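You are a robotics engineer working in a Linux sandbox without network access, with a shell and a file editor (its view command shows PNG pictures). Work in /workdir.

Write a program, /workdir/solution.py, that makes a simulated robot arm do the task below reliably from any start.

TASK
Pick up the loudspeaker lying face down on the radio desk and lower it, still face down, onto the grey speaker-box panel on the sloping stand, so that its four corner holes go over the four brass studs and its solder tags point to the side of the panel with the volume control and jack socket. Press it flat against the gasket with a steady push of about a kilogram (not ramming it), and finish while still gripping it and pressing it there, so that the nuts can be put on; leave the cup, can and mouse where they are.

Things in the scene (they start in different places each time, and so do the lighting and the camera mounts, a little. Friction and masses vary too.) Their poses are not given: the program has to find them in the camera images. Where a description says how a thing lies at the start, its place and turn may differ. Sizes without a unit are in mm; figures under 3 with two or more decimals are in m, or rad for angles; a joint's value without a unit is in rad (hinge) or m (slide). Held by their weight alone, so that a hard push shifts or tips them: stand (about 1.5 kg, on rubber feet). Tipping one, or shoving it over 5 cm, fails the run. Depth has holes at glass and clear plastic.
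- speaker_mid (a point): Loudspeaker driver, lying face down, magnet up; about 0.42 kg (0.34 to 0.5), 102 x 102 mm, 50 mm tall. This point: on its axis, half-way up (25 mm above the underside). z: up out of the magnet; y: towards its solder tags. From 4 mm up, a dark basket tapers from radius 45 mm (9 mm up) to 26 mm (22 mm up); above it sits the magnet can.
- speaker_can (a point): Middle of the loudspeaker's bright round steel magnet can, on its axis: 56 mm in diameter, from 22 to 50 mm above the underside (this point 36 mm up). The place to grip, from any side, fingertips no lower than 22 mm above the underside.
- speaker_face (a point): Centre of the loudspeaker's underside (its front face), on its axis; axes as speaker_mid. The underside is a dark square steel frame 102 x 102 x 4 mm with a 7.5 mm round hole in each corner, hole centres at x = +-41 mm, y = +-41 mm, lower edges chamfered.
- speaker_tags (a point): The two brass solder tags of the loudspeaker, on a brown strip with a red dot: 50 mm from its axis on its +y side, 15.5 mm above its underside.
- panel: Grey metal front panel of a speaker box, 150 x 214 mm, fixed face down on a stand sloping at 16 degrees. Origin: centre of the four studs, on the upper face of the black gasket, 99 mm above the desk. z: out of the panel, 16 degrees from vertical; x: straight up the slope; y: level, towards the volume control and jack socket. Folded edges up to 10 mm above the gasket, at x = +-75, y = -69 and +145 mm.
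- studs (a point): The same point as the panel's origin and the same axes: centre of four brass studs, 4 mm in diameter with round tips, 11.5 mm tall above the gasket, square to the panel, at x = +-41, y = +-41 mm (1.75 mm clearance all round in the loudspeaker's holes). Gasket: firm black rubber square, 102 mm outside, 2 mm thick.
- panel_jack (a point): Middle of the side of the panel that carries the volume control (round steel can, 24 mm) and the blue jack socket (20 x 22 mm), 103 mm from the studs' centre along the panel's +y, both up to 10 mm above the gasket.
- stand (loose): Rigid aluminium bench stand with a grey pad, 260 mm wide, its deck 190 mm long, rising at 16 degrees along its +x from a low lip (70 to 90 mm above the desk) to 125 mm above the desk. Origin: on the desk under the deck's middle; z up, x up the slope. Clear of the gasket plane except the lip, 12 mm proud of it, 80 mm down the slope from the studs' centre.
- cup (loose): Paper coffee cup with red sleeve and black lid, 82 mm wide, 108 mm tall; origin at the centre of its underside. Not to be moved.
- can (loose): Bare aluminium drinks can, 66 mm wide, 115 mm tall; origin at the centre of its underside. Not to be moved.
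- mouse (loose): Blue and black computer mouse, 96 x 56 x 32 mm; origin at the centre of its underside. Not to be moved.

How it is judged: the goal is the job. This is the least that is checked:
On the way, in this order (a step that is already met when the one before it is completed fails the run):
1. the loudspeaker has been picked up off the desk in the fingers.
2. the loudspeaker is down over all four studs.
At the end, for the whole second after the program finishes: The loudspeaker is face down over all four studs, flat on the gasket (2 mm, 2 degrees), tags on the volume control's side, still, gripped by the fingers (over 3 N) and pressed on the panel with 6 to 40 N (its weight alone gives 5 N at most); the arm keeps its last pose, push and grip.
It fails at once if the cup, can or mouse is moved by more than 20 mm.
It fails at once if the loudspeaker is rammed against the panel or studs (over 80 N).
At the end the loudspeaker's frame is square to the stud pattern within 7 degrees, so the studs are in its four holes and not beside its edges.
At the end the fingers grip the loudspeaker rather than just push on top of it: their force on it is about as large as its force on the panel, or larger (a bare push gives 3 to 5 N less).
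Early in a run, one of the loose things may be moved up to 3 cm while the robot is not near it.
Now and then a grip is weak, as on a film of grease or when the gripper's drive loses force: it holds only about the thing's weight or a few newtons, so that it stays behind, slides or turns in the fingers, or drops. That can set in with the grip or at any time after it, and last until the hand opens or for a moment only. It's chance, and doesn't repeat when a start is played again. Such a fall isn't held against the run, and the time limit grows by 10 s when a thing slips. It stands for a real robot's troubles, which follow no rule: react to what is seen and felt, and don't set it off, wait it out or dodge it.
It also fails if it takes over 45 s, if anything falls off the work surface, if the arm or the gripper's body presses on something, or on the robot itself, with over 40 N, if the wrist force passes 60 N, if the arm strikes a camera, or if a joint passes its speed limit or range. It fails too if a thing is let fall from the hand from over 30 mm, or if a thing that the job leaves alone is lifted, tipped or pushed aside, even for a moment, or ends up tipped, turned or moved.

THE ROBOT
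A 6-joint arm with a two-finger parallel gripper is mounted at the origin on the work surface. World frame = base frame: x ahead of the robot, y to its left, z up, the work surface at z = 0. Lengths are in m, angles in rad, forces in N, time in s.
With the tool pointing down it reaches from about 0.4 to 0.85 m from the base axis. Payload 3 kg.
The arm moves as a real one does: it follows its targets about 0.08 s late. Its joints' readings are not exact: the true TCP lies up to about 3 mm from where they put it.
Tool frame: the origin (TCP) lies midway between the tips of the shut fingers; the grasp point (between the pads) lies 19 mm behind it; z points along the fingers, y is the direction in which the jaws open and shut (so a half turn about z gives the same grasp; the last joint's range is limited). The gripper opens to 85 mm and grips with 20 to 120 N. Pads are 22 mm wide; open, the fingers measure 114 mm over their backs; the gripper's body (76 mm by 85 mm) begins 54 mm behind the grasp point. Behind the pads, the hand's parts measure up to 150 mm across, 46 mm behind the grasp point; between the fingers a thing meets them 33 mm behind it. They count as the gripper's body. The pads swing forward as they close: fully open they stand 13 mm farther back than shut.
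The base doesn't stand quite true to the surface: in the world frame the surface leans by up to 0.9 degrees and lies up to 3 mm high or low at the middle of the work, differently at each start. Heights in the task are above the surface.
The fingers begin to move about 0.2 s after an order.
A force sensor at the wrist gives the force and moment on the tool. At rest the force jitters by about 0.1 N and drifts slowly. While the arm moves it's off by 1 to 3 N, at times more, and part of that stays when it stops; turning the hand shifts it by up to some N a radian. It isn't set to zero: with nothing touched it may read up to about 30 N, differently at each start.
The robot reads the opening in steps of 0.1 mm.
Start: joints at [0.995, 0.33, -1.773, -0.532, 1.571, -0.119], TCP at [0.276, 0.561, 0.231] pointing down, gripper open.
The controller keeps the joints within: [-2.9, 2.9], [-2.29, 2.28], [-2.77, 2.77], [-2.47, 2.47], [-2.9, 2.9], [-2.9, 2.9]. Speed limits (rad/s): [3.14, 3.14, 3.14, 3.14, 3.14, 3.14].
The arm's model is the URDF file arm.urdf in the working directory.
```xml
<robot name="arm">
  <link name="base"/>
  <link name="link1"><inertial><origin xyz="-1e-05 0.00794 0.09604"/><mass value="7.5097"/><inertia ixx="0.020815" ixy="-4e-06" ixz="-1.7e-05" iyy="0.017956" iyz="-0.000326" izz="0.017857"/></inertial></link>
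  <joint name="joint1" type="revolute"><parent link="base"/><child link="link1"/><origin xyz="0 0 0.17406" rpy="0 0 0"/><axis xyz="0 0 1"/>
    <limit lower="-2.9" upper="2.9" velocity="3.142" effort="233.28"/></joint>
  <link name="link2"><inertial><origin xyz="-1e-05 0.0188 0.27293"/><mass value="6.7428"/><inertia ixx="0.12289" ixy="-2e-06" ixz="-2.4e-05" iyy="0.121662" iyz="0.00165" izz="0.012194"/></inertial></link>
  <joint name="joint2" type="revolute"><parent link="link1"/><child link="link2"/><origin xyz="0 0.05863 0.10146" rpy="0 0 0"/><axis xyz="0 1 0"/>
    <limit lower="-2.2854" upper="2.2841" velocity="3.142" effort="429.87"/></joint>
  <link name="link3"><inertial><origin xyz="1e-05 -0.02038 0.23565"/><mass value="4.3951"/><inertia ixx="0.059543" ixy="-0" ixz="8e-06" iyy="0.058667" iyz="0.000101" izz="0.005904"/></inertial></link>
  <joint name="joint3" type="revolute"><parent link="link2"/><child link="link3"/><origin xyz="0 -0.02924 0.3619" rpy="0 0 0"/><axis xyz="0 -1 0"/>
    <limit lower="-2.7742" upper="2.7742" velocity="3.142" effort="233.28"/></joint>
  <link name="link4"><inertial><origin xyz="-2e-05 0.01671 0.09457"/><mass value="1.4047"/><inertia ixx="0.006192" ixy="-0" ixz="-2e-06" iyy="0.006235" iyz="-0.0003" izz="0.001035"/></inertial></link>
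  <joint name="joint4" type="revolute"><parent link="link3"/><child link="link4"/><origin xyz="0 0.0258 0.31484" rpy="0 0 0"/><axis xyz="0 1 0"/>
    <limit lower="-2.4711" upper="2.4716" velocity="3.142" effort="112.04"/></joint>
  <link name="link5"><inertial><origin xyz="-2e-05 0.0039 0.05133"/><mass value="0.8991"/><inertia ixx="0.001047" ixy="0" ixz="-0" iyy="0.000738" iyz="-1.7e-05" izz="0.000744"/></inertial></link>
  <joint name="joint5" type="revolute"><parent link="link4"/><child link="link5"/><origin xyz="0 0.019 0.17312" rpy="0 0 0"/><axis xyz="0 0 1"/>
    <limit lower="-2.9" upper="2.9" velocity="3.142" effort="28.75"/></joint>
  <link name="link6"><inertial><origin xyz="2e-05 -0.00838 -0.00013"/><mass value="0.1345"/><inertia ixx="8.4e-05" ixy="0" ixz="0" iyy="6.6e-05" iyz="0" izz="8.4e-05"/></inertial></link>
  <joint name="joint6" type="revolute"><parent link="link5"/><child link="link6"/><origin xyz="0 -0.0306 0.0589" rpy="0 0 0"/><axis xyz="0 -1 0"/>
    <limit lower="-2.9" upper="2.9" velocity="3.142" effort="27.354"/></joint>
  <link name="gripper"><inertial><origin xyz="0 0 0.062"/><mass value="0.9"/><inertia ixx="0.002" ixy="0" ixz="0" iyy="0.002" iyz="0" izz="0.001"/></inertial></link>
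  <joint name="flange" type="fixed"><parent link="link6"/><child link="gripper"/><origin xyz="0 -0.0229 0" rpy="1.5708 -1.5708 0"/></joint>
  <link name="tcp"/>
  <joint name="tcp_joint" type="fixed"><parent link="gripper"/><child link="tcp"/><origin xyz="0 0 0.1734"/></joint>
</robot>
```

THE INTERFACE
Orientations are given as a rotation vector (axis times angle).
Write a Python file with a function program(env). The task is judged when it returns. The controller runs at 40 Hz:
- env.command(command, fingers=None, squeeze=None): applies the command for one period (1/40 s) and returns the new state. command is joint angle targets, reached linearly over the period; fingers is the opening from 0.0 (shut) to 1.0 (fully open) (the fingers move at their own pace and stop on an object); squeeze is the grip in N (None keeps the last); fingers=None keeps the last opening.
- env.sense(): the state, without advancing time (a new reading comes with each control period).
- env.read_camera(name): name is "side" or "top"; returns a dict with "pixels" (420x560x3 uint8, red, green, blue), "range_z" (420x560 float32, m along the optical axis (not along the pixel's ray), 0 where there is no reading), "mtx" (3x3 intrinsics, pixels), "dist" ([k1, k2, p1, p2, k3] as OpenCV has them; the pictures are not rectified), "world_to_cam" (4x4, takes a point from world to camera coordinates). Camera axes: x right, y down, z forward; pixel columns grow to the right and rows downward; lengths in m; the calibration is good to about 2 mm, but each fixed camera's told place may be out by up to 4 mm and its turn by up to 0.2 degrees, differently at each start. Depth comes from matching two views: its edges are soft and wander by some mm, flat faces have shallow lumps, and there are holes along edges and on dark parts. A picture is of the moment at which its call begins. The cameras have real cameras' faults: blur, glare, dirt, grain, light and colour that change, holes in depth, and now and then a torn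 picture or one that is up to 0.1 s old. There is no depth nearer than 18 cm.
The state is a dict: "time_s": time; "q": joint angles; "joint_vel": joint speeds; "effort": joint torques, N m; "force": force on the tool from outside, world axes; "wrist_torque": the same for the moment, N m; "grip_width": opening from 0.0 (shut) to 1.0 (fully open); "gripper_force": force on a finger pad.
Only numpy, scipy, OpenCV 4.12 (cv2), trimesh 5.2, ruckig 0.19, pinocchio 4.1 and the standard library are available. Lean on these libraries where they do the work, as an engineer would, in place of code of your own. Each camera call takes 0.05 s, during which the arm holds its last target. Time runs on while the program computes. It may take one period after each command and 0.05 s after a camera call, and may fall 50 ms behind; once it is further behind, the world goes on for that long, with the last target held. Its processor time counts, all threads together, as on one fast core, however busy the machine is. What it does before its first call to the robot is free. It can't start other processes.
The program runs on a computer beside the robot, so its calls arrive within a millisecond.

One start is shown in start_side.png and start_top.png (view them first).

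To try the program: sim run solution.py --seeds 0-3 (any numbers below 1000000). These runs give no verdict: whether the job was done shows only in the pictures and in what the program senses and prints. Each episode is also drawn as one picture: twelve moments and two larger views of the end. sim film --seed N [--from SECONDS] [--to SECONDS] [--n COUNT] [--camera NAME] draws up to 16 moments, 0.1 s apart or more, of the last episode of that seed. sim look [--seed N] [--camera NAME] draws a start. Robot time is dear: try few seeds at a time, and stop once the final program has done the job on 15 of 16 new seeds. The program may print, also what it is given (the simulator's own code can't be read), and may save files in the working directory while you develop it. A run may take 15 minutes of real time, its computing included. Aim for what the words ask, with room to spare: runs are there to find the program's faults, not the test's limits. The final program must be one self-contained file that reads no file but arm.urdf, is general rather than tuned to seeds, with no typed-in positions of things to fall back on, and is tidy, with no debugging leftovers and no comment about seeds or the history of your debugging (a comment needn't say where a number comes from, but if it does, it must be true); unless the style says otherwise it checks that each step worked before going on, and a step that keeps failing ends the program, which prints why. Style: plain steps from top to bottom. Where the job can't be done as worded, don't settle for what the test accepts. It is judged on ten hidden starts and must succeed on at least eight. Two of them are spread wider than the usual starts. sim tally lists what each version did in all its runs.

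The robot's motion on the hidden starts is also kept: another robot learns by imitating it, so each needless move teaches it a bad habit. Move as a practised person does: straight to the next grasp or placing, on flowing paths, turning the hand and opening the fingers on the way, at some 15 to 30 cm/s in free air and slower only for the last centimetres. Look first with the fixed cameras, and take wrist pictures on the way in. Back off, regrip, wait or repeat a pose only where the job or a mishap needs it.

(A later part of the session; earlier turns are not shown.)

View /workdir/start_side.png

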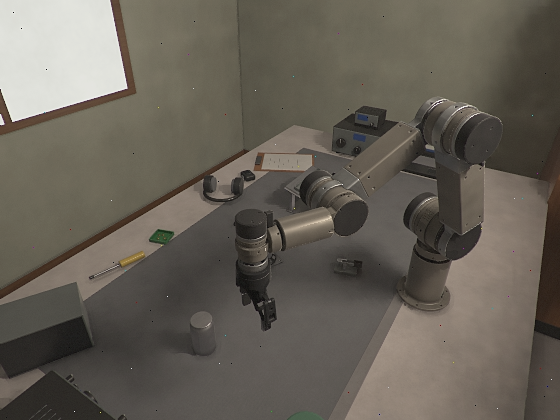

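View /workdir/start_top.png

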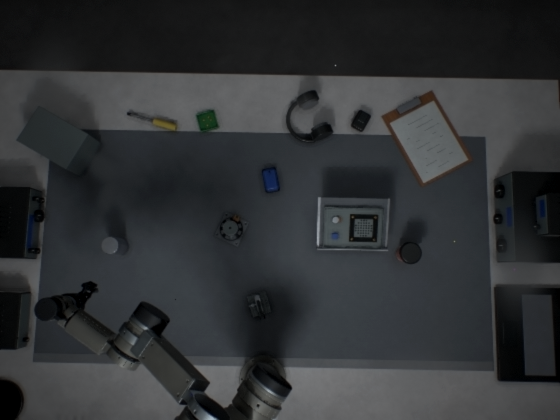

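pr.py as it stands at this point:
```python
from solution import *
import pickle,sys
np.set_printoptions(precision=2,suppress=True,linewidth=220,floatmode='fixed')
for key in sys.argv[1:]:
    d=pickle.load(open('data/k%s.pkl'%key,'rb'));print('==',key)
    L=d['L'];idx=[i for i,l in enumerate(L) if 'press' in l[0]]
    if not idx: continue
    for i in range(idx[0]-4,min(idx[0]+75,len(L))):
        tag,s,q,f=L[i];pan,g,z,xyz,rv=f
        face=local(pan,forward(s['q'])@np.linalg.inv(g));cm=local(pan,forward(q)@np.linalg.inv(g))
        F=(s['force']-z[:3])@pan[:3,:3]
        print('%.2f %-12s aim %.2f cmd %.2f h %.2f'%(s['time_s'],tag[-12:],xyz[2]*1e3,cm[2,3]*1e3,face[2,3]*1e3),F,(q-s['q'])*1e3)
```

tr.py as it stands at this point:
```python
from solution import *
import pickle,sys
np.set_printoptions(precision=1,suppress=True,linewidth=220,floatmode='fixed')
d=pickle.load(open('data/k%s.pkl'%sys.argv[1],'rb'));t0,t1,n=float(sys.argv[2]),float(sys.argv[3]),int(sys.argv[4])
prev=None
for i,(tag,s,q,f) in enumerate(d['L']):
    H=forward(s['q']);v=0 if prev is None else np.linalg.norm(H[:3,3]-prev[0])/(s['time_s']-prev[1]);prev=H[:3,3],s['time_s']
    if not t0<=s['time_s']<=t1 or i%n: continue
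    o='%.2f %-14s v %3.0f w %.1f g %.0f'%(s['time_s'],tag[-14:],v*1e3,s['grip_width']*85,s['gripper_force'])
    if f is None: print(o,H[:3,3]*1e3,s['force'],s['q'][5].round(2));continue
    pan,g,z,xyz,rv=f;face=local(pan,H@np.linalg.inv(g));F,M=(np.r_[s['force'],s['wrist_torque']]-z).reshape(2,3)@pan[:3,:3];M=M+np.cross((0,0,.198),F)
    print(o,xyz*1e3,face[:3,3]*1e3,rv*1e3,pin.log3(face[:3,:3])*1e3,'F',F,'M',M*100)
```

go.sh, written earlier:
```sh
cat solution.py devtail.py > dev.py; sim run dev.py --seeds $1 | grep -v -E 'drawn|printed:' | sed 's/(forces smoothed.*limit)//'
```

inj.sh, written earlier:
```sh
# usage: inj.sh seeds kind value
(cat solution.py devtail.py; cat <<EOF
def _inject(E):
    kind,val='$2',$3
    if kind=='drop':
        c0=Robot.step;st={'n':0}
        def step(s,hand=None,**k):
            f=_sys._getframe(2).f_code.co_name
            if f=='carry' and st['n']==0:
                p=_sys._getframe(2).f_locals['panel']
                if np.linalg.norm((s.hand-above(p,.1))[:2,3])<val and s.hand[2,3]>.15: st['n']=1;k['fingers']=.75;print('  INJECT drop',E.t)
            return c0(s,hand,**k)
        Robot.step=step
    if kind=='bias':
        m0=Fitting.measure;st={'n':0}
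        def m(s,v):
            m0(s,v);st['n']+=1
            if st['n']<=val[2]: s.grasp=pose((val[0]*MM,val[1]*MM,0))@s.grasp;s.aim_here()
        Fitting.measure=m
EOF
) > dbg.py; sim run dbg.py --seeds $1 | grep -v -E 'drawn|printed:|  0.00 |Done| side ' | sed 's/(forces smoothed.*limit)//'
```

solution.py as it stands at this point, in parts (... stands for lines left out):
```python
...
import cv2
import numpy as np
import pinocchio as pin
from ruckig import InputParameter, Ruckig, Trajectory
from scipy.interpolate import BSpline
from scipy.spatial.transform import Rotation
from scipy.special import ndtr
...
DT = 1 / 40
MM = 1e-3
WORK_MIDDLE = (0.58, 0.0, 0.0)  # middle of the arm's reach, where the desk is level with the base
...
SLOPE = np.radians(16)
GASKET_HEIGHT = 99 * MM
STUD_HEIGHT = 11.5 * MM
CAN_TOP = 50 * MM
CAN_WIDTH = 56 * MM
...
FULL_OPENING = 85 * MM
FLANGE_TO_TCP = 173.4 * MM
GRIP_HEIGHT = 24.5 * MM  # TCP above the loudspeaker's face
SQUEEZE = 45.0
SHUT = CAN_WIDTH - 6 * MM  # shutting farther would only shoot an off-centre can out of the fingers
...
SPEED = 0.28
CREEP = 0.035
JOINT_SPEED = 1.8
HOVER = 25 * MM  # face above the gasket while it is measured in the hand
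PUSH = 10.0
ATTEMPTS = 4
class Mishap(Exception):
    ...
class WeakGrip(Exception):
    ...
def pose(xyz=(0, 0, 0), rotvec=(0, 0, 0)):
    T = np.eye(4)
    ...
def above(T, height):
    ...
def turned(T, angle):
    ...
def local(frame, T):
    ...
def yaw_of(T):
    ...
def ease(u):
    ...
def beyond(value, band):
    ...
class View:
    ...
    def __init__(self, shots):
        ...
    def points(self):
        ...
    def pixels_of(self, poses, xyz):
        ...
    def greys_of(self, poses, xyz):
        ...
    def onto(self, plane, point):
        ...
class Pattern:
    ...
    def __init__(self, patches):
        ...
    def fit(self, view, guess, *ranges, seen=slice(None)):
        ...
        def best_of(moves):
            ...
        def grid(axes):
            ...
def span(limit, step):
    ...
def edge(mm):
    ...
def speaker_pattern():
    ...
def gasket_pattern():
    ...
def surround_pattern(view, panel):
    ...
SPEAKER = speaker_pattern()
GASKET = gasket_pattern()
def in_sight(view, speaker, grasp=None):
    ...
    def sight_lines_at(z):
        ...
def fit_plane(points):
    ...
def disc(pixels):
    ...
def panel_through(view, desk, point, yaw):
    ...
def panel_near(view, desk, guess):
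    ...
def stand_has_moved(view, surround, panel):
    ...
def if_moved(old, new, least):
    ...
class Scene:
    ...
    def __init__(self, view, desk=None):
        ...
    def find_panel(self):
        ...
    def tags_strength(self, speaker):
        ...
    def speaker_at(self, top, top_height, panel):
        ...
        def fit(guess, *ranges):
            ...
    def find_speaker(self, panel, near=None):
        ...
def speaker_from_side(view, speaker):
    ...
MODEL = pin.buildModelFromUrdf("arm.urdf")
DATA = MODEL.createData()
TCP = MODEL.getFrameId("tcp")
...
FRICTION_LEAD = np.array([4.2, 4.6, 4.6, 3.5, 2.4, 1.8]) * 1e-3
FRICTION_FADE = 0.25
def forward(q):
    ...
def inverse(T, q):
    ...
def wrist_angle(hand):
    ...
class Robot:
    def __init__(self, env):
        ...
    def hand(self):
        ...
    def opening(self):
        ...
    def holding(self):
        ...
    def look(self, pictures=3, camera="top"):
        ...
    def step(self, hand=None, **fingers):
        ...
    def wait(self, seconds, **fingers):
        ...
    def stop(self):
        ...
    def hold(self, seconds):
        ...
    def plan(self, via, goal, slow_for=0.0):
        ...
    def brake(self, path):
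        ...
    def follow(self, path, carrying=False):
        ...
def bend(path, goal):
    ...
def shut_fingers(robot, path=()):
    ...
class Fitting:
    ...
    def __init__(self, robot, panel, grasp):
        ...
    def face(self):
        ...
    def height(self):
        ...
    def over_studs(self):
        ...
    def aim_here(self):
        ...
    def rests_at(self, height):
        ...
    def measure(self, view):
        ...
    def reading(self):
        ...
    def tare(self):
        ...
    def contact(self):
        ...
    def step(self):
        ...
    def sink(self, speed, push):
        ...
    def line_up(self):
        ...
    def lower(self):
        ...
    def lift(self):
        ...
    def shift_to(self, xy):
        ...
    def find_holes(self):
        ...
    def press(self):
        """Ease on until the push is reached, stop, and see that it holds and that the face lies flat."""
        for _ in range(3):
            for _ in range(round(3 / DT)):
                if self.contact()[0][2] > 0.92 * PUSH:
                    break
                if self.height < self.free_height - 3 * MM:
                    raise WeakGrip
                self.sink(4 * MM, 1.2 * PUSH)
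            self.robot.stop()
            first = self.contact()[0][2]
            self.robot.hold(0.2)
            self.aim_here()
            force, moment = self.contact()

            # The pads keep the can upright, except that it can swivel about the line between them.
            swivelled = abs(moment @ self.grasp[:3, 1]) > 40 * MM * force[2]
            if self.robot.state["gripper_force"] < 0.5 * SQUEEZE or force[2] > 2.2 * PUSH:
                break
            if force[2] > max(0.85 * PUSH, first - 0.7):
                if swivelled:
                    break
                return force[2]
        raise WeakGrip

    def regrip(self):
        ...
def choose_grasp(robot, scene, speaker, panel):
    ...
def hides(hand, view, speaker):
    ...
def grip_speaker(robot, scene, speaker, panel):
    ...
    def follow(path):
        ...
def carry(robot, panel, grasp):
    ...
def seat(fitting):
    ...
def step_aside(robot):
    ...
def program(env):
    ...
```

```bash
cd /workdir && sim tally | tail -3; ls -lt data | head -4; pgrep -a sim
```

```text
version 20, dbg.py: 1 runs, on seeds 29; peak wrist force 18 N, highest fall 0 mm, largest shift of a thing to be left alone 0 mm
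version 21, dbg.py: 2 runs, on seeds 28-29; peak wrist force 18 N, highest fall 0 mm, largest shift of a thing to be left alone 0 mm
The program as it stands hasn't run.
total 797032
-rw-r--r-- 1 agent agent 16704745 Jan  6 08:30 k12502.pkl
-rw-r--r-- 1 agent agent 16710699 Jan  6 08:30 k15826.pkl
-rw-r--r-- 1 agent agent 21683532 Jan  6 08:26 k5075.pkl
```

```bash
cd /workdir && python pr.py 12502 15826 | cut -c1-130
```

```text
== 12502
11.07 g/lower/sink aim 0.07 cmd 0.52 h 0.46 [-0.70 -0.24  1.26] [ 3.86  1.73  1.45 -1.35  0.49  2.53]
11.10 g/lower/sink aim -0.05 cmd 0.24 h 0.40 [-0.39 -0.45  1.40] [ 2.83  1.72  0.66 -1.29  0.45  2.18]
11.12 g/lower/sink aim -0.18 cmd -0.33 h 0.34 [-0.32 -0.27  1.95] [ 3.16  1.74 -1.92 -1.22  0.41  1.89]
11.15 g/lower/sink aim -0.30 cmd -0.91 h 0.21 [-1.47 -0.50  3.09] [ 2.22  1.74 -3.94 -1.17  0.48  1.68]
11.18 g/press/sink aim -0.38 cmd -0.81 h 0.10 [-2.23 -0.74  4.44] [ 1.59  1.54 -2.77 -0.89  0.38  1.53]
11.20 g/press/sink aim -0.45 cmd -0.69 h 0.04 [-3.60 -1.78  8.80] [ 1.58  1.39 -1.75 -0.55  0.19  1.16]
11.22 g/press/sink aim -0.47 cmd -0.70 h 0.02 [-5.26 -2.52 10.88] [ 1.18  1.16 -1.34  0.06  0.34  0.95]
11.25 g/press/stop aim -0.47 cmd 0.89 h 0.04 [-6.52 -2.97 12.66] [ 1.68 -4.82 -2.51  3.99 -1.53 -0.08]
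11.28 g/press/stop aim -0.47 cmd 0.80 h 0.04 [-4.35 -1.76  9.70] [ 1.54 -4.39 -2.31  3.67 -1.35 -0.07]
11.30 g/press/stop aim -0.47 cmd 0.73 h 0.03 [-4.46 -1.89  9.81] [ 1.37 -3.98 -2.05  3.36 -1.26 -0.03]
11.32 g/press/stop aim -0.47 cmd 0.65 h 0.03 [-4.43 -2.02  9.74] [ 1.23 -3.61 -1.83  3.08 -1.10 -0.04]
11.35 g/press/stop aim -0.47 cmd 0.59 h 0.03 [-4.36 -1.98  9.83] [ 1.13 -3.26 -1.66  2.79 -1.01 -0.07]
11.38 g/press/stop aim -0.47 cmd 0.53 h 0.03 [-4.49 -1.93  9.60] [ 0.98 -2.97 -1.52  2.55 -0.90  0.01]
11.40 g/press/stop aim -0.47 cmd 0.48 h 0.03 [-4.39 -1.91  9.73] [ 0.87 -2.70 -1.33  2.38 -0.78 -0.05]
11.43 g/press/stop aim -0.47 cmd 0.44 h 0.05 [-4.34 -1.94  9.65] [ 0.81 -2.43 -1.26  2.16 -0.70 -0.02]
11.45 g/press/stop aim -0.47 cmd 0.40 h 0.03 [-4.33 -1.99  9.81] [ 0.69 -2.23 -1.11  1.97 -0.65 -0.03]
11.47 g/press/stop aim -0.47 cmd 0.36 h 0.03 [-4.29 -1.96  9.80] [ 0.65 -2.05 -1.00  1.87 -0.58 -0.03]
11.50 g/press/stop aim -0.47 cmd 0.32 h 0.04 [-4.37 -1.97  9.77] [ 0.58 -1.83 -0.90  1.72 -0.55 -0.06]
11.53 g/press/stop aim -0.47 cmd 0.29 h 0.02 [-4.35 -1.98  9.69] [ 0.56 -1.70 -0.81  1.59 -0.44 -0.02]
11.55 g/press/hold aim -0.47 cmd 0.02 h 0.06 [-4.40 -1.92  9.74] [-0.04 -0.21 -0.03  0.52  0.01 -0.01]
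11.57 g/press/hold aim -0.47 cmd 0.02 h 0.05 [-4.37 -1.92  9.75] [-0.00 -0.23 -0.07  0.53  0.02 -0.05]
11.60 g/press/hold aim -0.47 cmd 0.02 h 0.04 [-4.43 -1.97  9.86] [-0.01 -0.24 -0.04  0.50  0.01 -0.03]
11.62 g/press/hold aim -0.47 cmd 0.02 h 0.02 [-4.47 -1.95  9.71] [-0.05 -0.27 -0.03  0.48  0.04 -0.03]
11.65 g/press/hold aim -0.47 cmd 0.02 h 0.03 [-4.52 -1.91  9.73] [-0.01 -0.26 -0.04  0.50  0.01 -0.02]
11.68 g/press/hold aim -0.47 cmd 0.02 h 0.03 [-4.52 -1.83  9.66] [-0.01 -0.27 -0.05  0.51  0.04  0.02]
11.70 g/press/hold aim -0.47 cmd 0.02 h 0.04 [-4.46 -2.09  9.76] [ 0.00 -0.23 -0.03  0.49 -0.03 -0.05]
11.72 g/press/hold aim -0.47 cmd 0.02 h 0.05 [-4.43 -2.03  9.75] [-0.03 -0.21 -0.02  0.49 -0.00 -0.05]
== 15826
11.32 g/lower/sink aim -0.55 cmd -0.65 h -0.20 [ 0.11  0.03 -0.05] [-1.36  1.59  0.32 -1.35 -1.07 -1.24]
11.35 g/lower/sink aim -0.68 cmd -0.73 h -0.29 [-0.70 -0.24  1.18] [-1.25  1.67  0.62 -1.29 -1.08 -1.15]
11.38 g/lower/sink aim -0.80 cmd -0.84 h -0.43 [-1.23 -0.36  2.33] [-1.48  1.66  0.88 -1.24 -0.98 -1.17]
11.40 g/lower/sink aim -0.87 cmd -0.89 h -0.53 [-1.73 -0.72  3.54] [-1.36  1.45  0.91 -0.95 -0.99 -1.27]
11.43 g/press/sink aim -0.95 cmd -0.96 h -0.60 [-2.98 -1.13  5.15] [-1.40  1.32  0.94 -0.68 -0.82 -1.11]
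11.45 g/press/sink aim -1.01 cmd -1.02 h -0.67 [-4.44 -2.38  8.90] [-1.30  1.19  1.00 -0.39 -0.57 -1.12]
11.47 g/press/sink aim -1.03 cmd -1.09 h -0.68 [-5.89 -3.25 11.09] [-1.21  1.06  1.04  0.25 -0.26 -1.11]
11.50 g/press/stop aim -1.03 cmd -0.03 h -0.68 [-6.84 -3.90 12.50] [ 2.91 -4.83 -4.34  3.85  1.14  0.52]
11.53 g/press/stop aim -1.03 cmd -0.09 h -0.67 [-5.23 -2.69 10.57] [ 2.60 -4.36 -3.91  3.53  1.03  0.44]
11.55 g/press/stop aim -1.03 cmd -0.15 h -0.68 [-5.37 -2.69 10.65] [ 2.28 -3.94 -3.49  3.19  0.90  0.40]
11.57 g/press/stop aim -1.03 cmd -0.20 h -0.66 [-5.35 -2.76 10.57] [ 2.11 -3.54 -3.18  2.95  0.79  0.38]
11.60 g/press/stop aim -1.03 cmd -0.25 h -0.68 [-5.42 -2.78 10.53] [ 1.86 -3.24 -2.86  2.68  0.72  0.34]
11.62 g/press/stop aim -1.03 cmd -0.29 h -0.68 [-5.47 -2.69 10.52] [ 1.66 -2.95 -2.55  2.45  0.64  0.31]
11.65 g/press/stop aim -1.03 cmd -0.33 h -0.68 [-5.35 -2.67 10.50] [ 1.49 -2.66 -2.34  2.19  0.56  0.23]
11.68 g/press/stop aim -1.03 cmd -0.37 h -0.67 [-5.31 -2.71 10.37] [ 1.36 -2.42 -2.08  2.07  0.52  0.27]
11.70 g/press/stop aim -1.03 cmd -0.40 h -0.66 [-5.40 -2.77 10.56] [ 1.20 -2.17 -1.88  1.90  0.44  0.19]
11.72 g/press/stop aim -1.03 cmd -0.43 h -0.67 [-5.34 -2.69 10.40] [ 1.06 -1.97 -1.67  1.74  0.40  0.20]
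11.75 g/press/stop aim -1.03 cmd -0.45 h -0.67 [-5.33 -2.60 10.38] [ 0.94 -1.80 -1.51  1.60  0.34  0.14]
11.78 g/press/stop aim -1.03 cmd -0.47 h -0.68 [-5.35 -2.79 10.42] [ 0.87 -1.69 -1.43  1.48  0.34  0.13]
11.80 g/press/hold aim -1.03 cmd -0.68 h -0.69 [-5.38 -2.70 10.50] [-0.07 -0.22 -0.02  0.33 -0.02 -0.03]
11.82 g/press/hold aim -1.03 cmd -0.68 h -0.68 [-5.44 -2.78 10.44] [-0.07 -0.23 -0.01  0.39 -0.05 -0.03]
11.85 g/press/hold aim -1.03 cmd -0.68 h -0.67 [-5.46 -2.71 10.41] [-0.04 -0.21 -0.02  0.42 -0.03 -0.03]
11.88 g/press/hold aim -1.03 cmd -0.68 h -0.66 [-5.40 -2.73 10.53] [-0.06 -0.19 -0.06  0.36 -0.03 -0.04]
11.90 g/press/hold aim -1.03 cmd -0.68 h -0.66 [-5.32 -2.70 10.49] [-0.08 -0.19 -0.00  0.43 -0.03 -0.03]
11.93 g/press/hold aim -1.03 cmd -0.68 h -0.65 [-5.47 -2.64 10.51] [-0.08 -0.17 -0.04  0.40 -0.04 -0.00]
11.95 g/press/hold aim -1.03 cmd -0.68 h -0.68 [-5.47 -2.74 10.47] [-0.07 -0.22 -0.01  0.38 -0.02 -0.03]
11.97 g/press/hold aim -1.03 cmd -0.68 h -0.67 [-5.37 -2.67 10.48] [-0.07 -0.21 -0.04  0.40 -0.03 -0.01]
```

```bash
cd /workdir && python - <<'E'
s=open('inj.sh').read()
s=s.replace("    if kind=='bias':","""    if kind=='weak':
        p0=Fitting.press;st={'n':0}
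        def p(s):
            st['n']+=1
            if st['n']==1: raise WeakGrip
            return p0(s)
        Fitting.press=p
    if kind=='bias':""")
open('inj.sh','w').write(s)
E
sh inj.sh 27 weak 0; sh inj.sh 24-25 drop 0.03; sh inj.sh 28 bias '(5,2,1)'
```

```text
seed 27: ran (14.84 s, 0.12 s of it while the program computed)
  peaks : {'wrist_N': 21.66, 'joint_speed': 0.34}
      1.99 speaker_at [599.9 150.8   1.1] yaw 96.7 0.83 tilt 0.7
      4.44 panel [ 499.7 -141.6   97.3] yaw -4.9 0.98
      7.22 measure [ 1.2  0.9 25.5] yaw 0.1 -> [-0.  -5.  25.5] yaw -0.5 0.88
      9.59 lower None [ 0.1 -0.2  1.2] yaw -0.1 tilt [-0. -0.] F [0.2 0.3 4.5] cop [-43.4  74.4] w 54.6 g 49
    The can gives in the fingers; taking hold afresh.
      11.14 lift None [0.2 0.1 3.2] yaw -0.1 tilt [-0. -0.] F [ 0.   0.2 -0.4] cop [-14.6 -37.1] w 54.4 g 48
      11.24 regrip None [0.3 0.2 4.2] yaw -0.1 tilt [-0. -0.] F [ 0.  -0.  -0.2] cop [-18.1  -7.8] w 54.4 g 48
      11.94 lower None [ 0.2 -0.2  0.2] yaw -0.1 tilt [-0. -0.] F [-1.2 -0.6  4.7] cop [-1.  57.4] w 54.4 g 49
      12.49 press 10.799596240834592 [ 0.3 -0.3  0.2] yaw -0.0 tilt [-0. -0.] F [-4.8  1.1 10.8] cop [ 3.6 28.6] w 54.4 g 49
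      after: Fz [10.9 10.9 10.7 10.8 10.8 10.8 10.8 10.8 10.8 10.9]  [ 0.3 -0.3  0.2] yaw -0.0 tilt [-0. -0.] F [-4.9  1.  10.9] cop [ 5.  31.5] w 54.4 g 49
      key 5075
1 run
seed 24: ran (21.25 s, 0.62 s of it while the program computed)
  peaks : {'wrist_N': 16.93, 'joint_speed': 0.55}
      2.33 speaker_at [640.4 104.7   1.9] yaw -83.5 0.80 tilt 0.9
      4.83 panel [ 536.7 -141.4   96.7] yaw 0.1 0.99
      INJECT drop 6.825
    Mishap: the loudspeaker slipped out of the fingers.
      8.85 panel None 0.52
      8.85 speaker_at [ 515.1 -135.4   96.3] yaw -0.2 0.93 tilt 7.3
      8.85 speaker_at [458.6 870.6  67.1] yaw -4.9 0.41 tilt 28.5
      9.81 speaker_at [ 515.2 -135.5   95.4] yaw -0.1 0.92 tilt 7.3
      11.95 panel None 0.57
      14.10 measure [-0.1 -0.4 25.5] yaw -0.0 -> [-2.9  4.  25.5] yaw 1.1 0.87
      17.70 lower None [-1.1 -0.1 -1.7] yaw 1.4 tilt [ 0.  -0.1] F [1.7 0.5 3.7] cop [-22.6 -25.2] w 54.6 g 49
      18.90 press 17.452874886032582 [-0.9 -0.2 -2. ] yaw 1.4 tilt [ 0.  -0.1] F [-5.   5.3 17.5] cop [-1.5 -8.6] w 54.6 g 50
      after: Fz [17.4 17.3 17.4 17.4 17.4 17.3 17.3 17.3 17.3 17.4]  [-0.9 -0.2 -2. ] yaw 1.4 tilt [ 0.  -0.1] F [-5.1  5.2 17.4] cop [ 0.5 -7. ] w 54.6 g 50
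      key 3384
seed 25: ran (21.53 s, 0.58 s of it while the program computed)
  peaks : {'wrist_N': 15.47, 'joint_speed': 0.59}
      3.00 speaker_at [ 463.3 -273.5    2.7] yaw -0.6 0.82 tilt 0.8
      5.25 panel [468.7 205.7  99.7] yaw -3.6 0.98
      INJECT drop 7.7
    Mishap: the loudspeaker slipped out of the fingers.
      9.70 panel None 0.52
      9.70 speaker_at [451.1 201.2  99.7] yaw -3.8 0.92 tilt 6.4
      10.53 speaker_at [450.9 201.7  96.8] yaw -3.5 0.89 tilt 4.8
      12.68 panel None 0.55
      14.81 measure [ 0.1  0.7 25.7] yaw 0.0 -> [-1.8 -1.8 25.7] yaw 0.4 0.86
      17.93 lower None [-0.7  0.  -2.5] yaw -0.2 tilt [ 0. -0.] F [ 1.1 -1.7  3.2] cop [-34.9  50.3] w 54.6 g 49
      19.18 press 17.260798042783467 [-0.4  0.  -2.9] yaw -0.3 tilt [ 0.  -0.1] F [-4.1 -6.5 17.3] cop [-2.3 37.6] w 54.6 g 50
      after: Fz [17.1 17.1 17.  17.  17.2 17.1 17.1 17.1 17.  17.1]  [-0.4  0.  -2.9] yaw -0.3 tilt [ 0.  -0.1] F [-4.1 -6.5 17.1] cop [-2.5 38.1] w 54.6 g 50
      key 1297
2 run
seed 28: ran (22.08 s, 0.18 s of it while the program computed)
  peaks : {'wrist_N': 17.89, 'joint_speed': 0.32}
      3.23 speaker_at [ 548.5 -268.2   -0.8] yaw -127.8 0.89 tilt 0.4
      5.51 panel [493.9 163.8  98.7] yaw -13.0 0.98
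    Mishap: the loudspeaker slipped out of the fingers.
      7.88 panel [493.8 163.8  98.7] yaw -13.1 0.99
      7.88 speaker_at [ 546.8 -267.1   -0.8] yaw -128.4 0.88 tilt 0.4
      8.68 speaker_at [ 546.7 -267.1   -0.8] yaw -128.4 0.87 tilt 0.4
      10.91 panel [493.9 163.8  98.7] yaw -13.2 0.98
      14.08 measure [-0.5  0.5 25.2] yaw 0.1 -> [-5.2  1.8 25.2] yaw 0.4 0.90
      16.18 lower None [ 0.4  0.2 10.2] yaw -0.0 tilt [ 0.1 -0.1] F [-2.2 -0.7  7. ] cop [25.9 -5.7] w 54.6 g 49
    Stopped short of the gasket; feeling for the holes.
      16.18 measure [ 0.4  0.2 11.5] yaw -0.0 -> [ 6.3  2.5 11.5] yaw -0.0 0.91
      16.63 lift None [ 7.5  2.6 14.8] yaw -0.0 tilt [ 0.1 -0.2] F [-0.1 -0.5 -0.1] cop [-14.2  88. ] w 54.6 g 48
      17.21 shift_to True [ 1.7 -0.2 15.2] yaw -0.1 tilt [0. 0.] F [-0.  -0.1 -0.1] cop [10.8 39.2] w 54.6 g 48
      17.58 shift_to True [ 0.1  0.  15.4] yaw 0.0 tilt [0. 0.] F [ 0.2 -0.3 -0. ] cop [-13.6  74.4] w 54.6 g 48
      19.16 lower None [-0.   0.1  0.6] yaw -0.0 tilt [-0. -0.] F [-1.9 -0.9  3.2] cop [52.1 35. ] w 54.6 g 49
      19.73 press 10.215156525828045 [0.  0.1 0.5] yaw -0.0 tilt [ 0.  -0.1] F [-5.4 -3.  10.2] cop [27.9 10.2] w 54.6 g 49
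      after: Fz [10.3 10.3 10.3 10.2 10.3 10.3 10.4 10.3 10.2 10.2]  [0.  0.1 0.5] yaw -0.0 tilt [ 0.  -0.1] F [-5.3 -3.  10.2] cop [26.2 11.8] w 54.6 g 49
      key 15826
1 run
```

```bash
cd /workdir && python tr.py 3384 11.9 19 4 | cut -c1-200; python hv.py 3384 1297
```

View /workdir/pics/t.png

```text
11.90 r/shut_fingers v   4 w 57.5 g 1 [ 512.1 -136.4  120.9] [-3.0 -6.6 11.5] -0.42
12.05 carry/follow   v   1 w 54.6 g 45 [ 512.2 -136.1  120.9] [-7.7 -5.1 19.2] -0.42
12.15 carry/follow   v   6 w 54.6 g 46 [ 512.2 -136.1  121.0] [-5.9 -4.1 11.9] -0.42
12.25 carry/follow   v  20 w 54.6 g 48 [ 511.8 -136.0  122.3] [-3.0 -3.8  2.8] -0.42
12.35 carry/follow   v  71 w 54.6 g 48 [ 511.1 -135.6  126.8] [-3.7 -3.2  2.3] -0.42
12.45 carry/follow   v  92 w 54.6 g 48 [ 511.4 -135.8  135.7] [-3.6 -4.1  2.8] -0.42
12.55 carry/follow   v 103 w 54.6 g 48 [ 511.4 -135.2  145.4] [-2.7 -4.0  1.6] -0.42
12.65 carry/follow   v 106 w 54.6 g 48 [ 512.0 -134.5  156.0] [-4.1 -3.5  3.4] -0.42
12.75 carry/follow   v 109 w 54.6 g 48 [ 512.7 -135.2  167.0] [-3.2 -4.3  3.1] -0.43
12.85 carry/follow   v  99 w 54.6 g 48 [ 512.2 -135.8  176.9] [-3.2 -3.6  2.7] -0.43
12.95 carry/follow   v 100 w 54.6 g 48 [ 511.7 -136.4  186.8] [-3.7 -3.7  2.5] -0.43
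13.05 carry/follow   v 100 w 54.6 g 48 [ 510.6 -137.3  196.7] [-2.9 -3.4  3.0] -0.44
13.15 carry/follow   v  52 w 54.6 g 48 [ 507.7 -139.5  203.5] [-4.6 -3.6  6.1] -0.45
13.25 carry/follow   v  91 w 54.6 g 48 [ 507.4 -141.9  198.3] [-3.8 -3.8  3.2] -0.45
13.35 carry/follow   v  91 w 54.6 g 48 [ 509.5 -142.4  189.4] [-3.9 -4.5  2.9] -0.45
13.45 carry/follow   v  92 w 54.6 g 48 [ 512.3 -142.5  180.7] [-3.1 -4.7  3.0] -0.45
13.55 carry/follow   v  95 w 54.6 g 48 [ 515.0 -143.3  171.6] [-3.7 -4.3  2.3] -0.45
13.65 carry/follow   v 103 w 54.6 g 48 [ 517.2 -144.3  162.1] [-3.3 -4.0  2.5] -0.45
13.75 carry/follow   v  78 w 54.6 g 48 [ 518.2 -144.8  153.1] [-4.6 -3.4  1.1] -0.45
13.85 carry/follow   v  42 w 54.6 g 48 [ 520.4 -144.6  148.5] [-3.2 -4.6  3.2] -0.45
13.95 carry/follow   v  25 w 54.6 g 48 [ 521.7 -143.6  145.9] [-3.5 -3.6  3.1] -0.45
14.05 carry/follow   v  10 w 54.6 g 48 [ 522.3 -142.8  144.9] [-3.3 -3.8  3.1] -0.45
14.30 tare           v   3 w 54.6 g 48 [-2.8  4.4 25.0] [-2.8  4.7 25.0] [ 0.0  0.0 19.5] [ 1.3 -0.1 19.9] F [-2.1 -3.2  3.7] M [63.7 24.4 11.0]
14.40 line_up/sink   v   2 w 54.6 g 48 [-2.7  4.3 24.3] [-2.8  4.7 25.0] [ 0.0  0.0 19.2] [ 1.2 -0.2 19.9] F [0.4 0.2 1.1] M [-4.1  4.2  1.5]
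14.50 line_up/sink   v  16 w 54.6 g 48 [-2.3  3.7 22.8] [-2.2  4.1 24.1] [ 0.0  0.0 16.5] [ 0.2 -0.8 18.6] F [-0.0 -0.2 -0.0] M [1.7 0.5 0.9]
14.60 line_up/sink   v  18 w 54.6 g 48 [-1.7  2.7 21.3] [-1.9  3.6 22.4] [ 0.0  0.0 12.2] [-0.2 -0.1 16.0] F [-0.0 -0.2 -0.1] M [ 3.9 -0.1  1.8]
14.70 line_up/sink   v  18 w 54.6 g 48 [-1.0  1.6 19.8] [-1.3  3.0 20.8] [0.0 0.0 7.4] [-0.1  0.1 12.3] F [-0.0  0.1 -0.0] M [-1.5 -0.8  0.1]
14.80 line_up/sink   v  22 w 54.6 g 48 [-0.4  0.7 18.3] [-0.7  2.1 19.3] [0.0 0.0 3.1] [-0.2  0.3  7.9] F [-0.2  0.1 -0.2] M [-1.3 -5.6 -1.1]
14.90 line_up/sink   v  19 w 54.6 g 48 [-0.1  0.1 16.8] [-0.3  0.7 17.9] [0.0 0.0 0.4] [-0.6  0.3  3.1] F [ 0.3 -0.2  0.1] M [3.6 7.2 0.4]
15.00 t/g/lower/sink v  15 w 54.6 g 48 [ 0.0  0.0 15.4] [-0.1 -0.0 16.4] [0.0 0.0 0.0] [-0.7  0.3  0.6] F [ 0.0  0.1 -0.1] M [ 0.8 -1.3  0.8]
15.10 t/g/lower/sink v  12 w 54.6 g 48 [ 0.0  0.0 14.2] [-0.1 -0.2 15.1] [0.0 0.0 0.0] [-0.7  0.4  0.1] F [ 0.4 -0.1  0.0] M [0.9 6.8 0.9]
15.20 t/g/lower/sink v  11 w 54.6 g 48 [ 0.0  0.0 13.0] [-0.1 -0.4 13.9] [0.0 0.0 0.0] [-0.8  0.3 -0.3] F [ 0.4 -0.1  0.1] M [ 2.9  8.3 -1.0]
15.30 t/g/lower/sink v  12 w 54.6 g 48 [ 0.0  0.0 11.8] [-0.2 -0.5 12.7] [0.0 0.0 0.0] [-0.8  0.3 -0.7] F [ 0.3 -0.0  0.2] M [ 1.3  5.3 -0.8]
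15.40 t/g/lower/sink v  13 w 54.6 g 48 [ 0.0  0.0 10.6] [-0.2 -0.7 11.5] [0.0 0.0 0.0] [-0.8  0.4 -1.0] F [-0.0 -0.2 -0.1] M [ 4.4  0.3 -0.8]
15.50 t/g/lower/sink v  12 w 54.6 g 48 [0.0 0.0 9.4] [-0.2 -0.9 10.4] [0.0 0.0 0.0] [-0.9  0.2 -1.3] F [ 0.1  0.0 -0.0] M [1.1 3.0 0.1]
15.60 t/g/lower/sink v  14 w 54.6 g 48 [ 0.0 -0.0  8.2] [-0.1 -0.6  9.2] [0.0 0.0 0.0] [-0.7  0.1 -0.7] F [-0.2 -0.5  1.3] M [7.5 7.8 5.8]
15.70 t/g/lower/sink v   6 w 54.6 g 49 [-0.1 -0.0  8.1] [-0.1 -0.3  8.3] [0.0 0.0 0.5] [-0.5  0.0  0.0] F [-2.4 -1.1  3.8] M [18.4  7.0 14.6]
15.80 t/g/lower/sink v   3 w 54.6 g 49 [-0.3 -0.0  7.9] [-0.2 -0.2  8.0] [0.0 0.0 2.5] [-0.3  0.4 -0.0] F [-3.4 -1.0  4.5] M [21.7  7.9 20.8]
15.90 t/g/lower/sink v   3 w 54.6 g 49 [-0.7 -0.0  7.7] [-0.2 -0.3  7.9] [0.0 0.0 5.8] [-0.6 -0.0  0.4] F [-5.4 -0.3  2.6] M [21.2 11.0 28.1]
16.00 t/g/lower/sink v   1 w 54.6 g 49 [-1.2 -0.0  7.4] [ 0.0 -0.4  7.9] [0.0 0.0 9.3] [-1.0 -1.0  4.1] F [-5.5 -0.4  2.6] M [20.3 11.8 25.2]
16.10 t/g/lower/sink v   2 w 54.6 g 49 [-1.1 -0.0  7.2] [ 0.1 -0.5  7.8] [ 0.0  0.0 12.6] [-1.5 -1.7  7.3] F [-5.5 -1.1  3.8] M [24.6 11.1 23.6]
16.20 t/g/lower/sink v   3 w 54.6 g 49 [-1.2 -0.1  7.0] [-0.0 -0.5  7.5] [ 0.0  0.0 16.1] [-1.3 -1.5 10.2] F [-5.3 -1.5  2.9] M [18.7  5.6 24.4]
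16.30 t/g/lower/sink v   3 w 54.6 g 49 [-1.3 -0.2  6.7] [-0.1 -0.5  7.3] [ 0.0  0.0 19.2] [-1.4 -1.6 13.4] F [-4.2 -1.1  2.7] M [17.3 10.6 18.6]
16.40 t/g/lower/sink v   5 w 54.6 g 48 [-1.3 -0.2  6.0] [-0.2 -0.5  7.0] [ 0.0  0.0 21.5] [-1.3 -1.5 17.3] F [-3.6 -1.2  0.9] M [ 8.7  1.5 17.5]
16.50 t/g/lower/sink v  12 w 54.6 g 48 [-1.5 -0.2  4.8] [-0.5 -0.5  6.0] [ 0.0  0.0 23.0] [-1.1 -1.3 20.3] F [-1.5 -0.9  0.4] M [11.0  2.1  9.4]
16.60 t/g/lower/sink v  12 w 54.6 g 48 [-1.6 -0.2  3.8] [-0.7 -0.3  4.9] [ 0.0  0.0 23.3] [-0.2 -1.6 21.9] F [-0.4 -0.7  0.2] M [9.3 0.2 2.7]
16.70 t/g/lower/sink v  13 w 54.6 g 48 [-1.6 -0.2  3.0] [-0.9  0.4  3.7] [ 0.0  0.0 23.4] [ 0.5 -0.9 23.6] F [-0.9 -0.0  0.4] M [-2.5 -1.2  7.4]
16.80 t/g/lower/sink v  11 w 54.6 g 48 [-1.6 -0.2  2.2] [-1.3  0.4  2.8] [ 0.0  0.0 23.5] [ 0.8 -0.4 23.5] F [-0.2 -0.1  0.1] M [ 2.9 -2.9  1.0]
16.90 t/g/lower/sink v  13 w 54.6 g 48 [-1.6 -0.2  1.7] [-0.9  0.1  2.3] [ 0.0  0.0 23.5] [ 0.4 -1.1 23.6] F [ 0.1 -0.5 -0.0] M [ 6.0  1.9 -0.0]
17.00 t/g/lower/sink v   7 w 54.6 g 48 [-1.6 -0.2  1.1] [-1.1  0.1  1.7] [ 0.0  0.0 23.5] [ 0.5 -0.9 23.6] F [-0.1 -0.1  0.2] M [ 2.3 -0.5  0.2]
17.10 t/g/lower/sink v   6 w 54.6 g 48 [-1.6 -0.2  0.6] [-1.3  0.1  1.1] [ 0.0  0.0 23.5] [ 0.7 -0.6 23.6] F [-0.1  0.0  0.1] M [ 0.4 -0.0  1.2]
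17.20 t/g/lower/sink v   5 w 54.6 g 48 [-1.6 -0.2  0.1] [-1.5  0.1  0.5] [ 0.0  0.0 23.5] [ 0.8 -0.3 23.5] F [ 0.1 -0.1 -0.0] M [1.9 1.1 0.7]
17.30 t/g/lower/sink v   5 w 54.6 g 48 [-1.6 -0.2 -0.4] [-1.1 -0.1  0.2] [ 0.0  0.0 23.5] [ 0.4 -1.1 23.7] F [-0.8  0.1 -0.3] M [ -0.7 -11.4   1.8]
17.40 t/g/lower/sink v   7 w 54.6 g 48 [-1.6 -0.2 -0.9] [-1.3 -0.1 -0.4] [ 0.0  0.0 23.5] [ 0.7 -0.7 23.5] F [-0.4 -0.3  0.0] M [ 6.3 -8.7  0.4]
17.50 t/g/lower/sink v   7 w 54.6 g 48 [-1.6 -0.3 -1.4] [-1.4  0.2 -1.0] [ 0.0  0.0 23.5] [ 1.0 -0.4 24.1] F [ 0.1  0.7 -0.1] M [-2.6 -0.4  2.6]
17.60 t/g/lower/sink v  11 w 54.6 g 48 [-1.6 -0.3 -1.9] [-1.1  0.0 -1.4] [ 0.0  0.0 23.5] [ 0.7 -0.9 24.1] F [-0.1 -0.1  0.0] M [-0.5 -3.2 -1.9]
17.70 t/g/lower/sink v   3 w 54.6 g 49 [-1.6 -0.3 -2.3] [-1.1 -0.1 -1.7] [ 0.0  0.0 23.5] [ 0.4 -1.5 24.2] F [1.7 0.5 3.7] M [-7.7  9.3  0.4]
17.80 t/g/press/sink v   3 w 54.6 g 49 [-1.6 -0.3 -2.5] [-1.1 -0.1 -1.9] [ 0.0  0.0 23.5] [ 0.4 -1.6 24.3] F [ 4.8  0.3 10.4] M [-17.0  20.1   1.9]
17.90 t/g/press/stop v   1 w 54.6 g 49 [-1.6 -0.3 -2.5] [-1.1 -0.1 -2.0] [ 0.0  0.0 23.5] [ 0.4 -1.5 24.2] F [ 5.2 -0.0 12.7] M [-10.8  20.9   0.7]
18.00 t/g/press/stop v   1 w 54.6 g 49 [-1.6 -0.3 -2.5] [-1.1 -0.1 -1.9] [ 0.0  0.0 23.5] [ 0.5 -1.6 24.3] F [ 5.2 -0.0 12.7] M [-11.1  20.4   1.5]
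18.10 t/g/press/stop v   1 w 54.6 g 49 [-1.6 -0.3 -2.5] [-1.1 -0.1 -2.0] [ 0.0  0.0 23.5] [ 0.4 -1.5 24.2] F [ 5.3 -0.1 12.7] M [-10.1  21.2   2.6]
18.20 t/g/press/hold v   1 w 54.6 g 49 [-1.6 -0.3 -2.5] [-1.0 -0.1 -1.9] [ 0.0  0.0 23.5] [ 0.3 -1.8 24.3] F [1.9 0.9 6.2] M [-7.0 15.3  3.0]
18.30 t/g/press/hold v   2 w 54.6 g 49 [-1.6 -0.3 -2.5] [-1.0 -0.1 -1.9] [ 0.0  0.0 23.5] [ 0.3 -1.9 24.3] F [2.1 1.0 6.3] M [-7.6 18.3  1.3]
18.40 t/g/press/sink v   5 w 54.6 g 50 [-1.1 -0.1 -2.1] [-1.1 -0.1 -2.0] [ 0.4 -1.6 24.3] [ 0.4 -1.8 24.3] F [ 3.8  1.1 20.1] M [-6.9 13.5  3.0]
18.50 t/g/press/stop v   1 w 54.6 g 50 [-1.1 -0.1 -2.1] [-0.9 -0.1 -2.0] [ 0.4 -1.6 24.3] [ 0.1 -2.4 24.5] F [-5.1  5.2 17.3] M [-4.8  3.9  1.5]
18.60 t/g/press/stop v   1 w 54.6 g 50 [-1.1 -0.1 -2.1] [-0.9 -0.2 -2.0] [ 0.4 -1.6 24.3] [ 0.1 -2.4 24.4] F [-5.1  5.3 17.4] M [-6.1  4.6  2.9]
18.70 t/g/press/stop v   2 w 54.6 g 50 [-1.1 -0.1 -2.1] [-0.9 -0.2 -2.0] [ 0.4 -1.6 24.3] [ 0.1 -2.3 24.4] F [-5.1  5.2 17.4] M [-4.0  5.2  4.3]
18.80 t/g/press/hold v   1 w 54.6 g 50 [-1.1 -0.1 -2.1] [-0.9 -0.2 -2.0] [ 0.4 -1.6 24.3] [ 0.1 -2.4 24.4] F [-4.9  5.3 17.3] M [-6.8  8.1  2.7]
18.90 t/g/press/hold v   1 w 54.6 g 50 [-1.1 -0.1 -2.1] [-0.9 -0.2 -2.0] [ 0.4 -1.6 24.3] [ 0.1 -2.4 24.4] F [-5.0  5.3 17.5] M [-7.3  7.2  1.7]
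```

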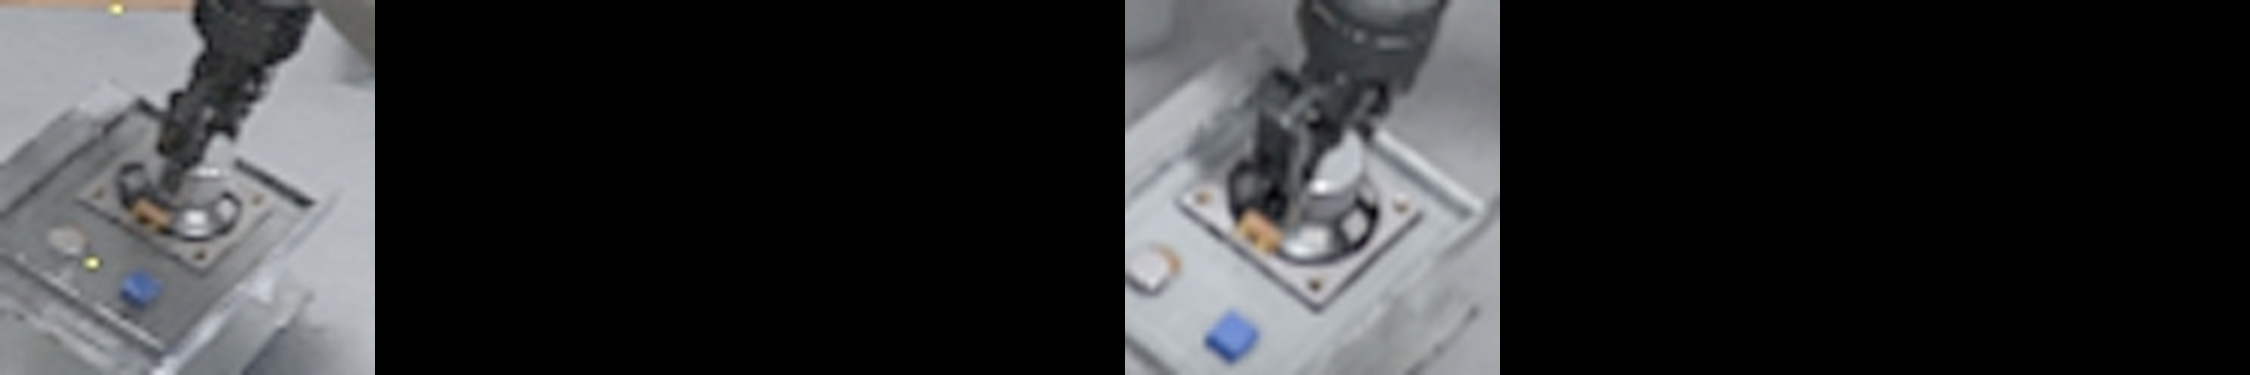

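```bash
cd /workdir && sed -i 's/self.robot.hold(0.2)/self.robot.hold(0.3)/' solution.py && python -m pyflakes solution.py 2>&1 | head; sh go.sh 30-35
```

```text
seed 30: ran (14.14 s, 0.14 s of it while the program computed)
  peaks : {'wrist_N': 19.23, 'joint_speed': 0.34}
      3.19 speaker_at [ 570.2 -254.8    1.6] yaw -105.4 0.87 tilt 0.7
      3.99 side [ 5.9 -2.9] along -5.3
      5.47 panel [539.9 131.8  97.7] yaw 2.7 0.98
      8.44 measure [ 0.1 -0.9 25.1] yaw -0.0 -> [-6.3 -3.4 25.1] yaw 0.7 0.90
      11.79 press 11.003098855224948 [ 0.1  0.1 -0.6] yaw -0.0 tilt [ 0. -0.] F [-8.3 -0.2 11. ] cop [29.7  1.7] w 54.3 g 49
      after: Fz [11.  11.  11.1 11.  11.1 11.  11.1 11.  11.  11.1]  [ 0.1  0.1 -0.6] yaw -0.0 tilt [ 0. -0.] F [-8.4 -0.4 11.1] cop [29.6  4.5] w 54.3 g 49
      key 3802
seed 31: ran (11.87 s, 0.15 s of it while the program computed)
  peaks : {'wrist_N': 10.67, 'joint_speed': 0.21}
      2.23 speaker_at [649.7  91.    1.8] yaw 13.6 0.85 tilt 1.1
      2.92 side [-8.3 -5.5] along 1.0
      4.40 panel [ 655.2 -173.4   99.2] yaw -0.7 0.99
      6.78 measure [-0.2  0.1 25.2] yaw 0.1 -> [-1.3  0.2 25.2] yaw 0.3 0.97
      9.53 press 10.41011901660988 [ 0.2 -0.2  2.6] yaw -0.0 tilt [-0.  -0.1] F [-5.6  2.8 10.4] cop [  7.7 -19. ] w 54.4 g 49
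      after: Fz [10.2 10.2 10.3 10.4 10.2 10.3 10.3 10.3 10.2 10.2]  [ 0.3 -0.2  2.6] yaw -0.0 tilt [-0.  -0.1] F [-5.7  2.8 10.2] cop [ 10.  -17.9] w 54.4 g 49
      key 18211
seed 32: ran (17.71 s, 0.28 s of it while the program computed)
  peaks : {'wrist_N': 18.01, 'joint_speed': 0.49}
      2.46 speaker_at [487.4  85.7  -0.3] yaw -108.8 0.90 tilt 0.3
      3.16 side [ 5.7 -2.1] along -4.8
      4.63 panel [ 547.4 -234.1   98.4] yaw -5.1 0.99
      7.63 measure [-0.4 -0.2 25.1] yaw 0.0 -> [-1.   5.1 25.1] yaw -0.1 0.85
      12.23 press raised; score 0.85
    The can gives in the fingers; taking hold afresh.
      13.88 lift None [ 1.3 -0.1  3.2] yaw -0.0 tilt [0. 0.] F [-0.   0.1  0. ] cop [  9.9 -13.9] w 54.4 g 48
      13.98 regrip None [1.5 0.  4.3] yaw -0.0 tilt [0. 0.] F [-0.1 -0.1  0. ] cop [54.5 13. ] w 54.4 g 48
      15.36 press 10.23004821821339 [ 1.5 -0.6  0.1] yaw 0.1 tilt [-0. -0.] F [-4.1  1.9 10.2] cop [ 9.8 25.2] w 54.4 g 49
      after: Fz [10.3 10.1 10.2 10.1 10.2 10.3 10.3 10.2 10.2 10.1]  [ 1.5 -0.6  0.1] yaw 0.1 tilt [-0. -0.] F [-4.   1.9 10.1] cop [ 7.9 24.1] w 54.4 g 49
      key 7159
seed 33: ran (12.77 s, 0.15 s of it while the program computed)
  peaks : {'wrist_N': 16.49, 'joint_speed': 0.44}
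      2.17 speaker_at [533.4 163.5  -0.2] yaw -88.0 0.73 tilt 0.8
      2.88 side [-0.8  0.1] along 0.6
      4.33 panel [ 658.3 -171.4   98.9] yaw -7.2 0.99
      7.22 measure [-0.1  0.5 25.2] yaw -0.0 -> [-3.9 -1.3 25.2] yaw 0.6 0.85
      10.43 press 10.590580736686075 [ 0.  -0.   0.3] yaw -0.0 tilt [ 0. -0.] F [-4.2 -0.4 10.6] cop [21.8 33.6] w 54.4 g 50
      after: Fz [10.4 10.5 10.5 10.5 10.5 10.5 10.5 10.6 10.6 10.5]  [ 0.  -0.   0.3] yaw -0.0 tilt [ 0. -0.] F [-4.1 -0.4 10.5] cop [21.6 33.9] w 54.4 g 50
      key 1037
seed 34: ran (13.96 s, 0.28 s of it while the program computed)
  peaks : {'wrist_N': 19.28, 'joint_speed': 0.45}
      3.18 speaker_at [ 623.8 -199.3   -0.4] yaw 93.9 0.86 tilt 0.1
      3.98 side [-1.4 -2. ] along -1.1
      5.43 panel [550.9 138.1  99.3] yaw 4.5 0.99
      8.38 measure [-0.1 -0.3 25.1] yaw 0.0 -> [ 4.4 -5.3 25.1] yaw -2.6 0.86
      11.61 press 9.717554802294218 [0.5 0.4 1.5] yaw -0.9 tilt [ 0. -0.] F [-4.6 -3.2  9.7] cop [-0.5 43.8] w 54.3 g 49
      after: Fz [9.7 9.8 9.8 9.7 9.7 9.6 9.7 9.8 9.8 9.8]  [0.6 0.4 1.5] yaw -0.9 tilt [ 0.  -0.1] F [-4.5 -3.2  9.8] cop [-0.1 43.3] w 54.3 g 49
      key 25750
seed 35: ran (18.62 s, 0.2 s of it while the program computed)
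  peaks : {'wrist_N': 14.8, 'joint_speed': 0.32}
      2.14 speaker_at [638.3 119.1   0.8] yaw 143.6 0.69 tilt 0.5
      2.84 side [-4.8  3.4] along 5.6
      4.32 panel [ 515.9 -353.3   96.3] yaw 12.8 0.99
    Mishap: the loudspeaker slipped out of the fingers.
      6.74 panel [ 516.  -353.3   96.3] yaw 12.8 0.99
      6.74 speaker_at [639.  119.4   0.8] yaw 143.5 0.74 tilt 0.5
      7.60 speaker_at [639.  119.5   0.8] yaw 143.4 0.72 tilt 0.5
      8.35 side [-6.3  3.8] along 6.9
      9.82 panel [ 515.8 -353.3   96.3] yaw 12.9 0.99
      13.20 measure [-0.2  0.2 25.2] yaw -0.1 -> [-2.3  0.4 25.2] yaw -0.7 0.96
      16.27 press 11.079111286145507 [ 0.  -0.5  1.2] yaw 0.0 tilt [-0.1 -0. ] F [-3.3  0.4 11.1] cop [ 7.6 45.5] w 54.4 g 49
      after: Fz [11.  11.1 11.1 11.  11.1 11.  10.9 11.  11.1 11. ]  [ 0.  -0.4  1.2] yaw 0.0 tilt [-0.1 -0. ] F [-3.3  0.5 11. ] cop [ 8.9 43.7] w 54.4 g 49
      key 10055
6 run
```

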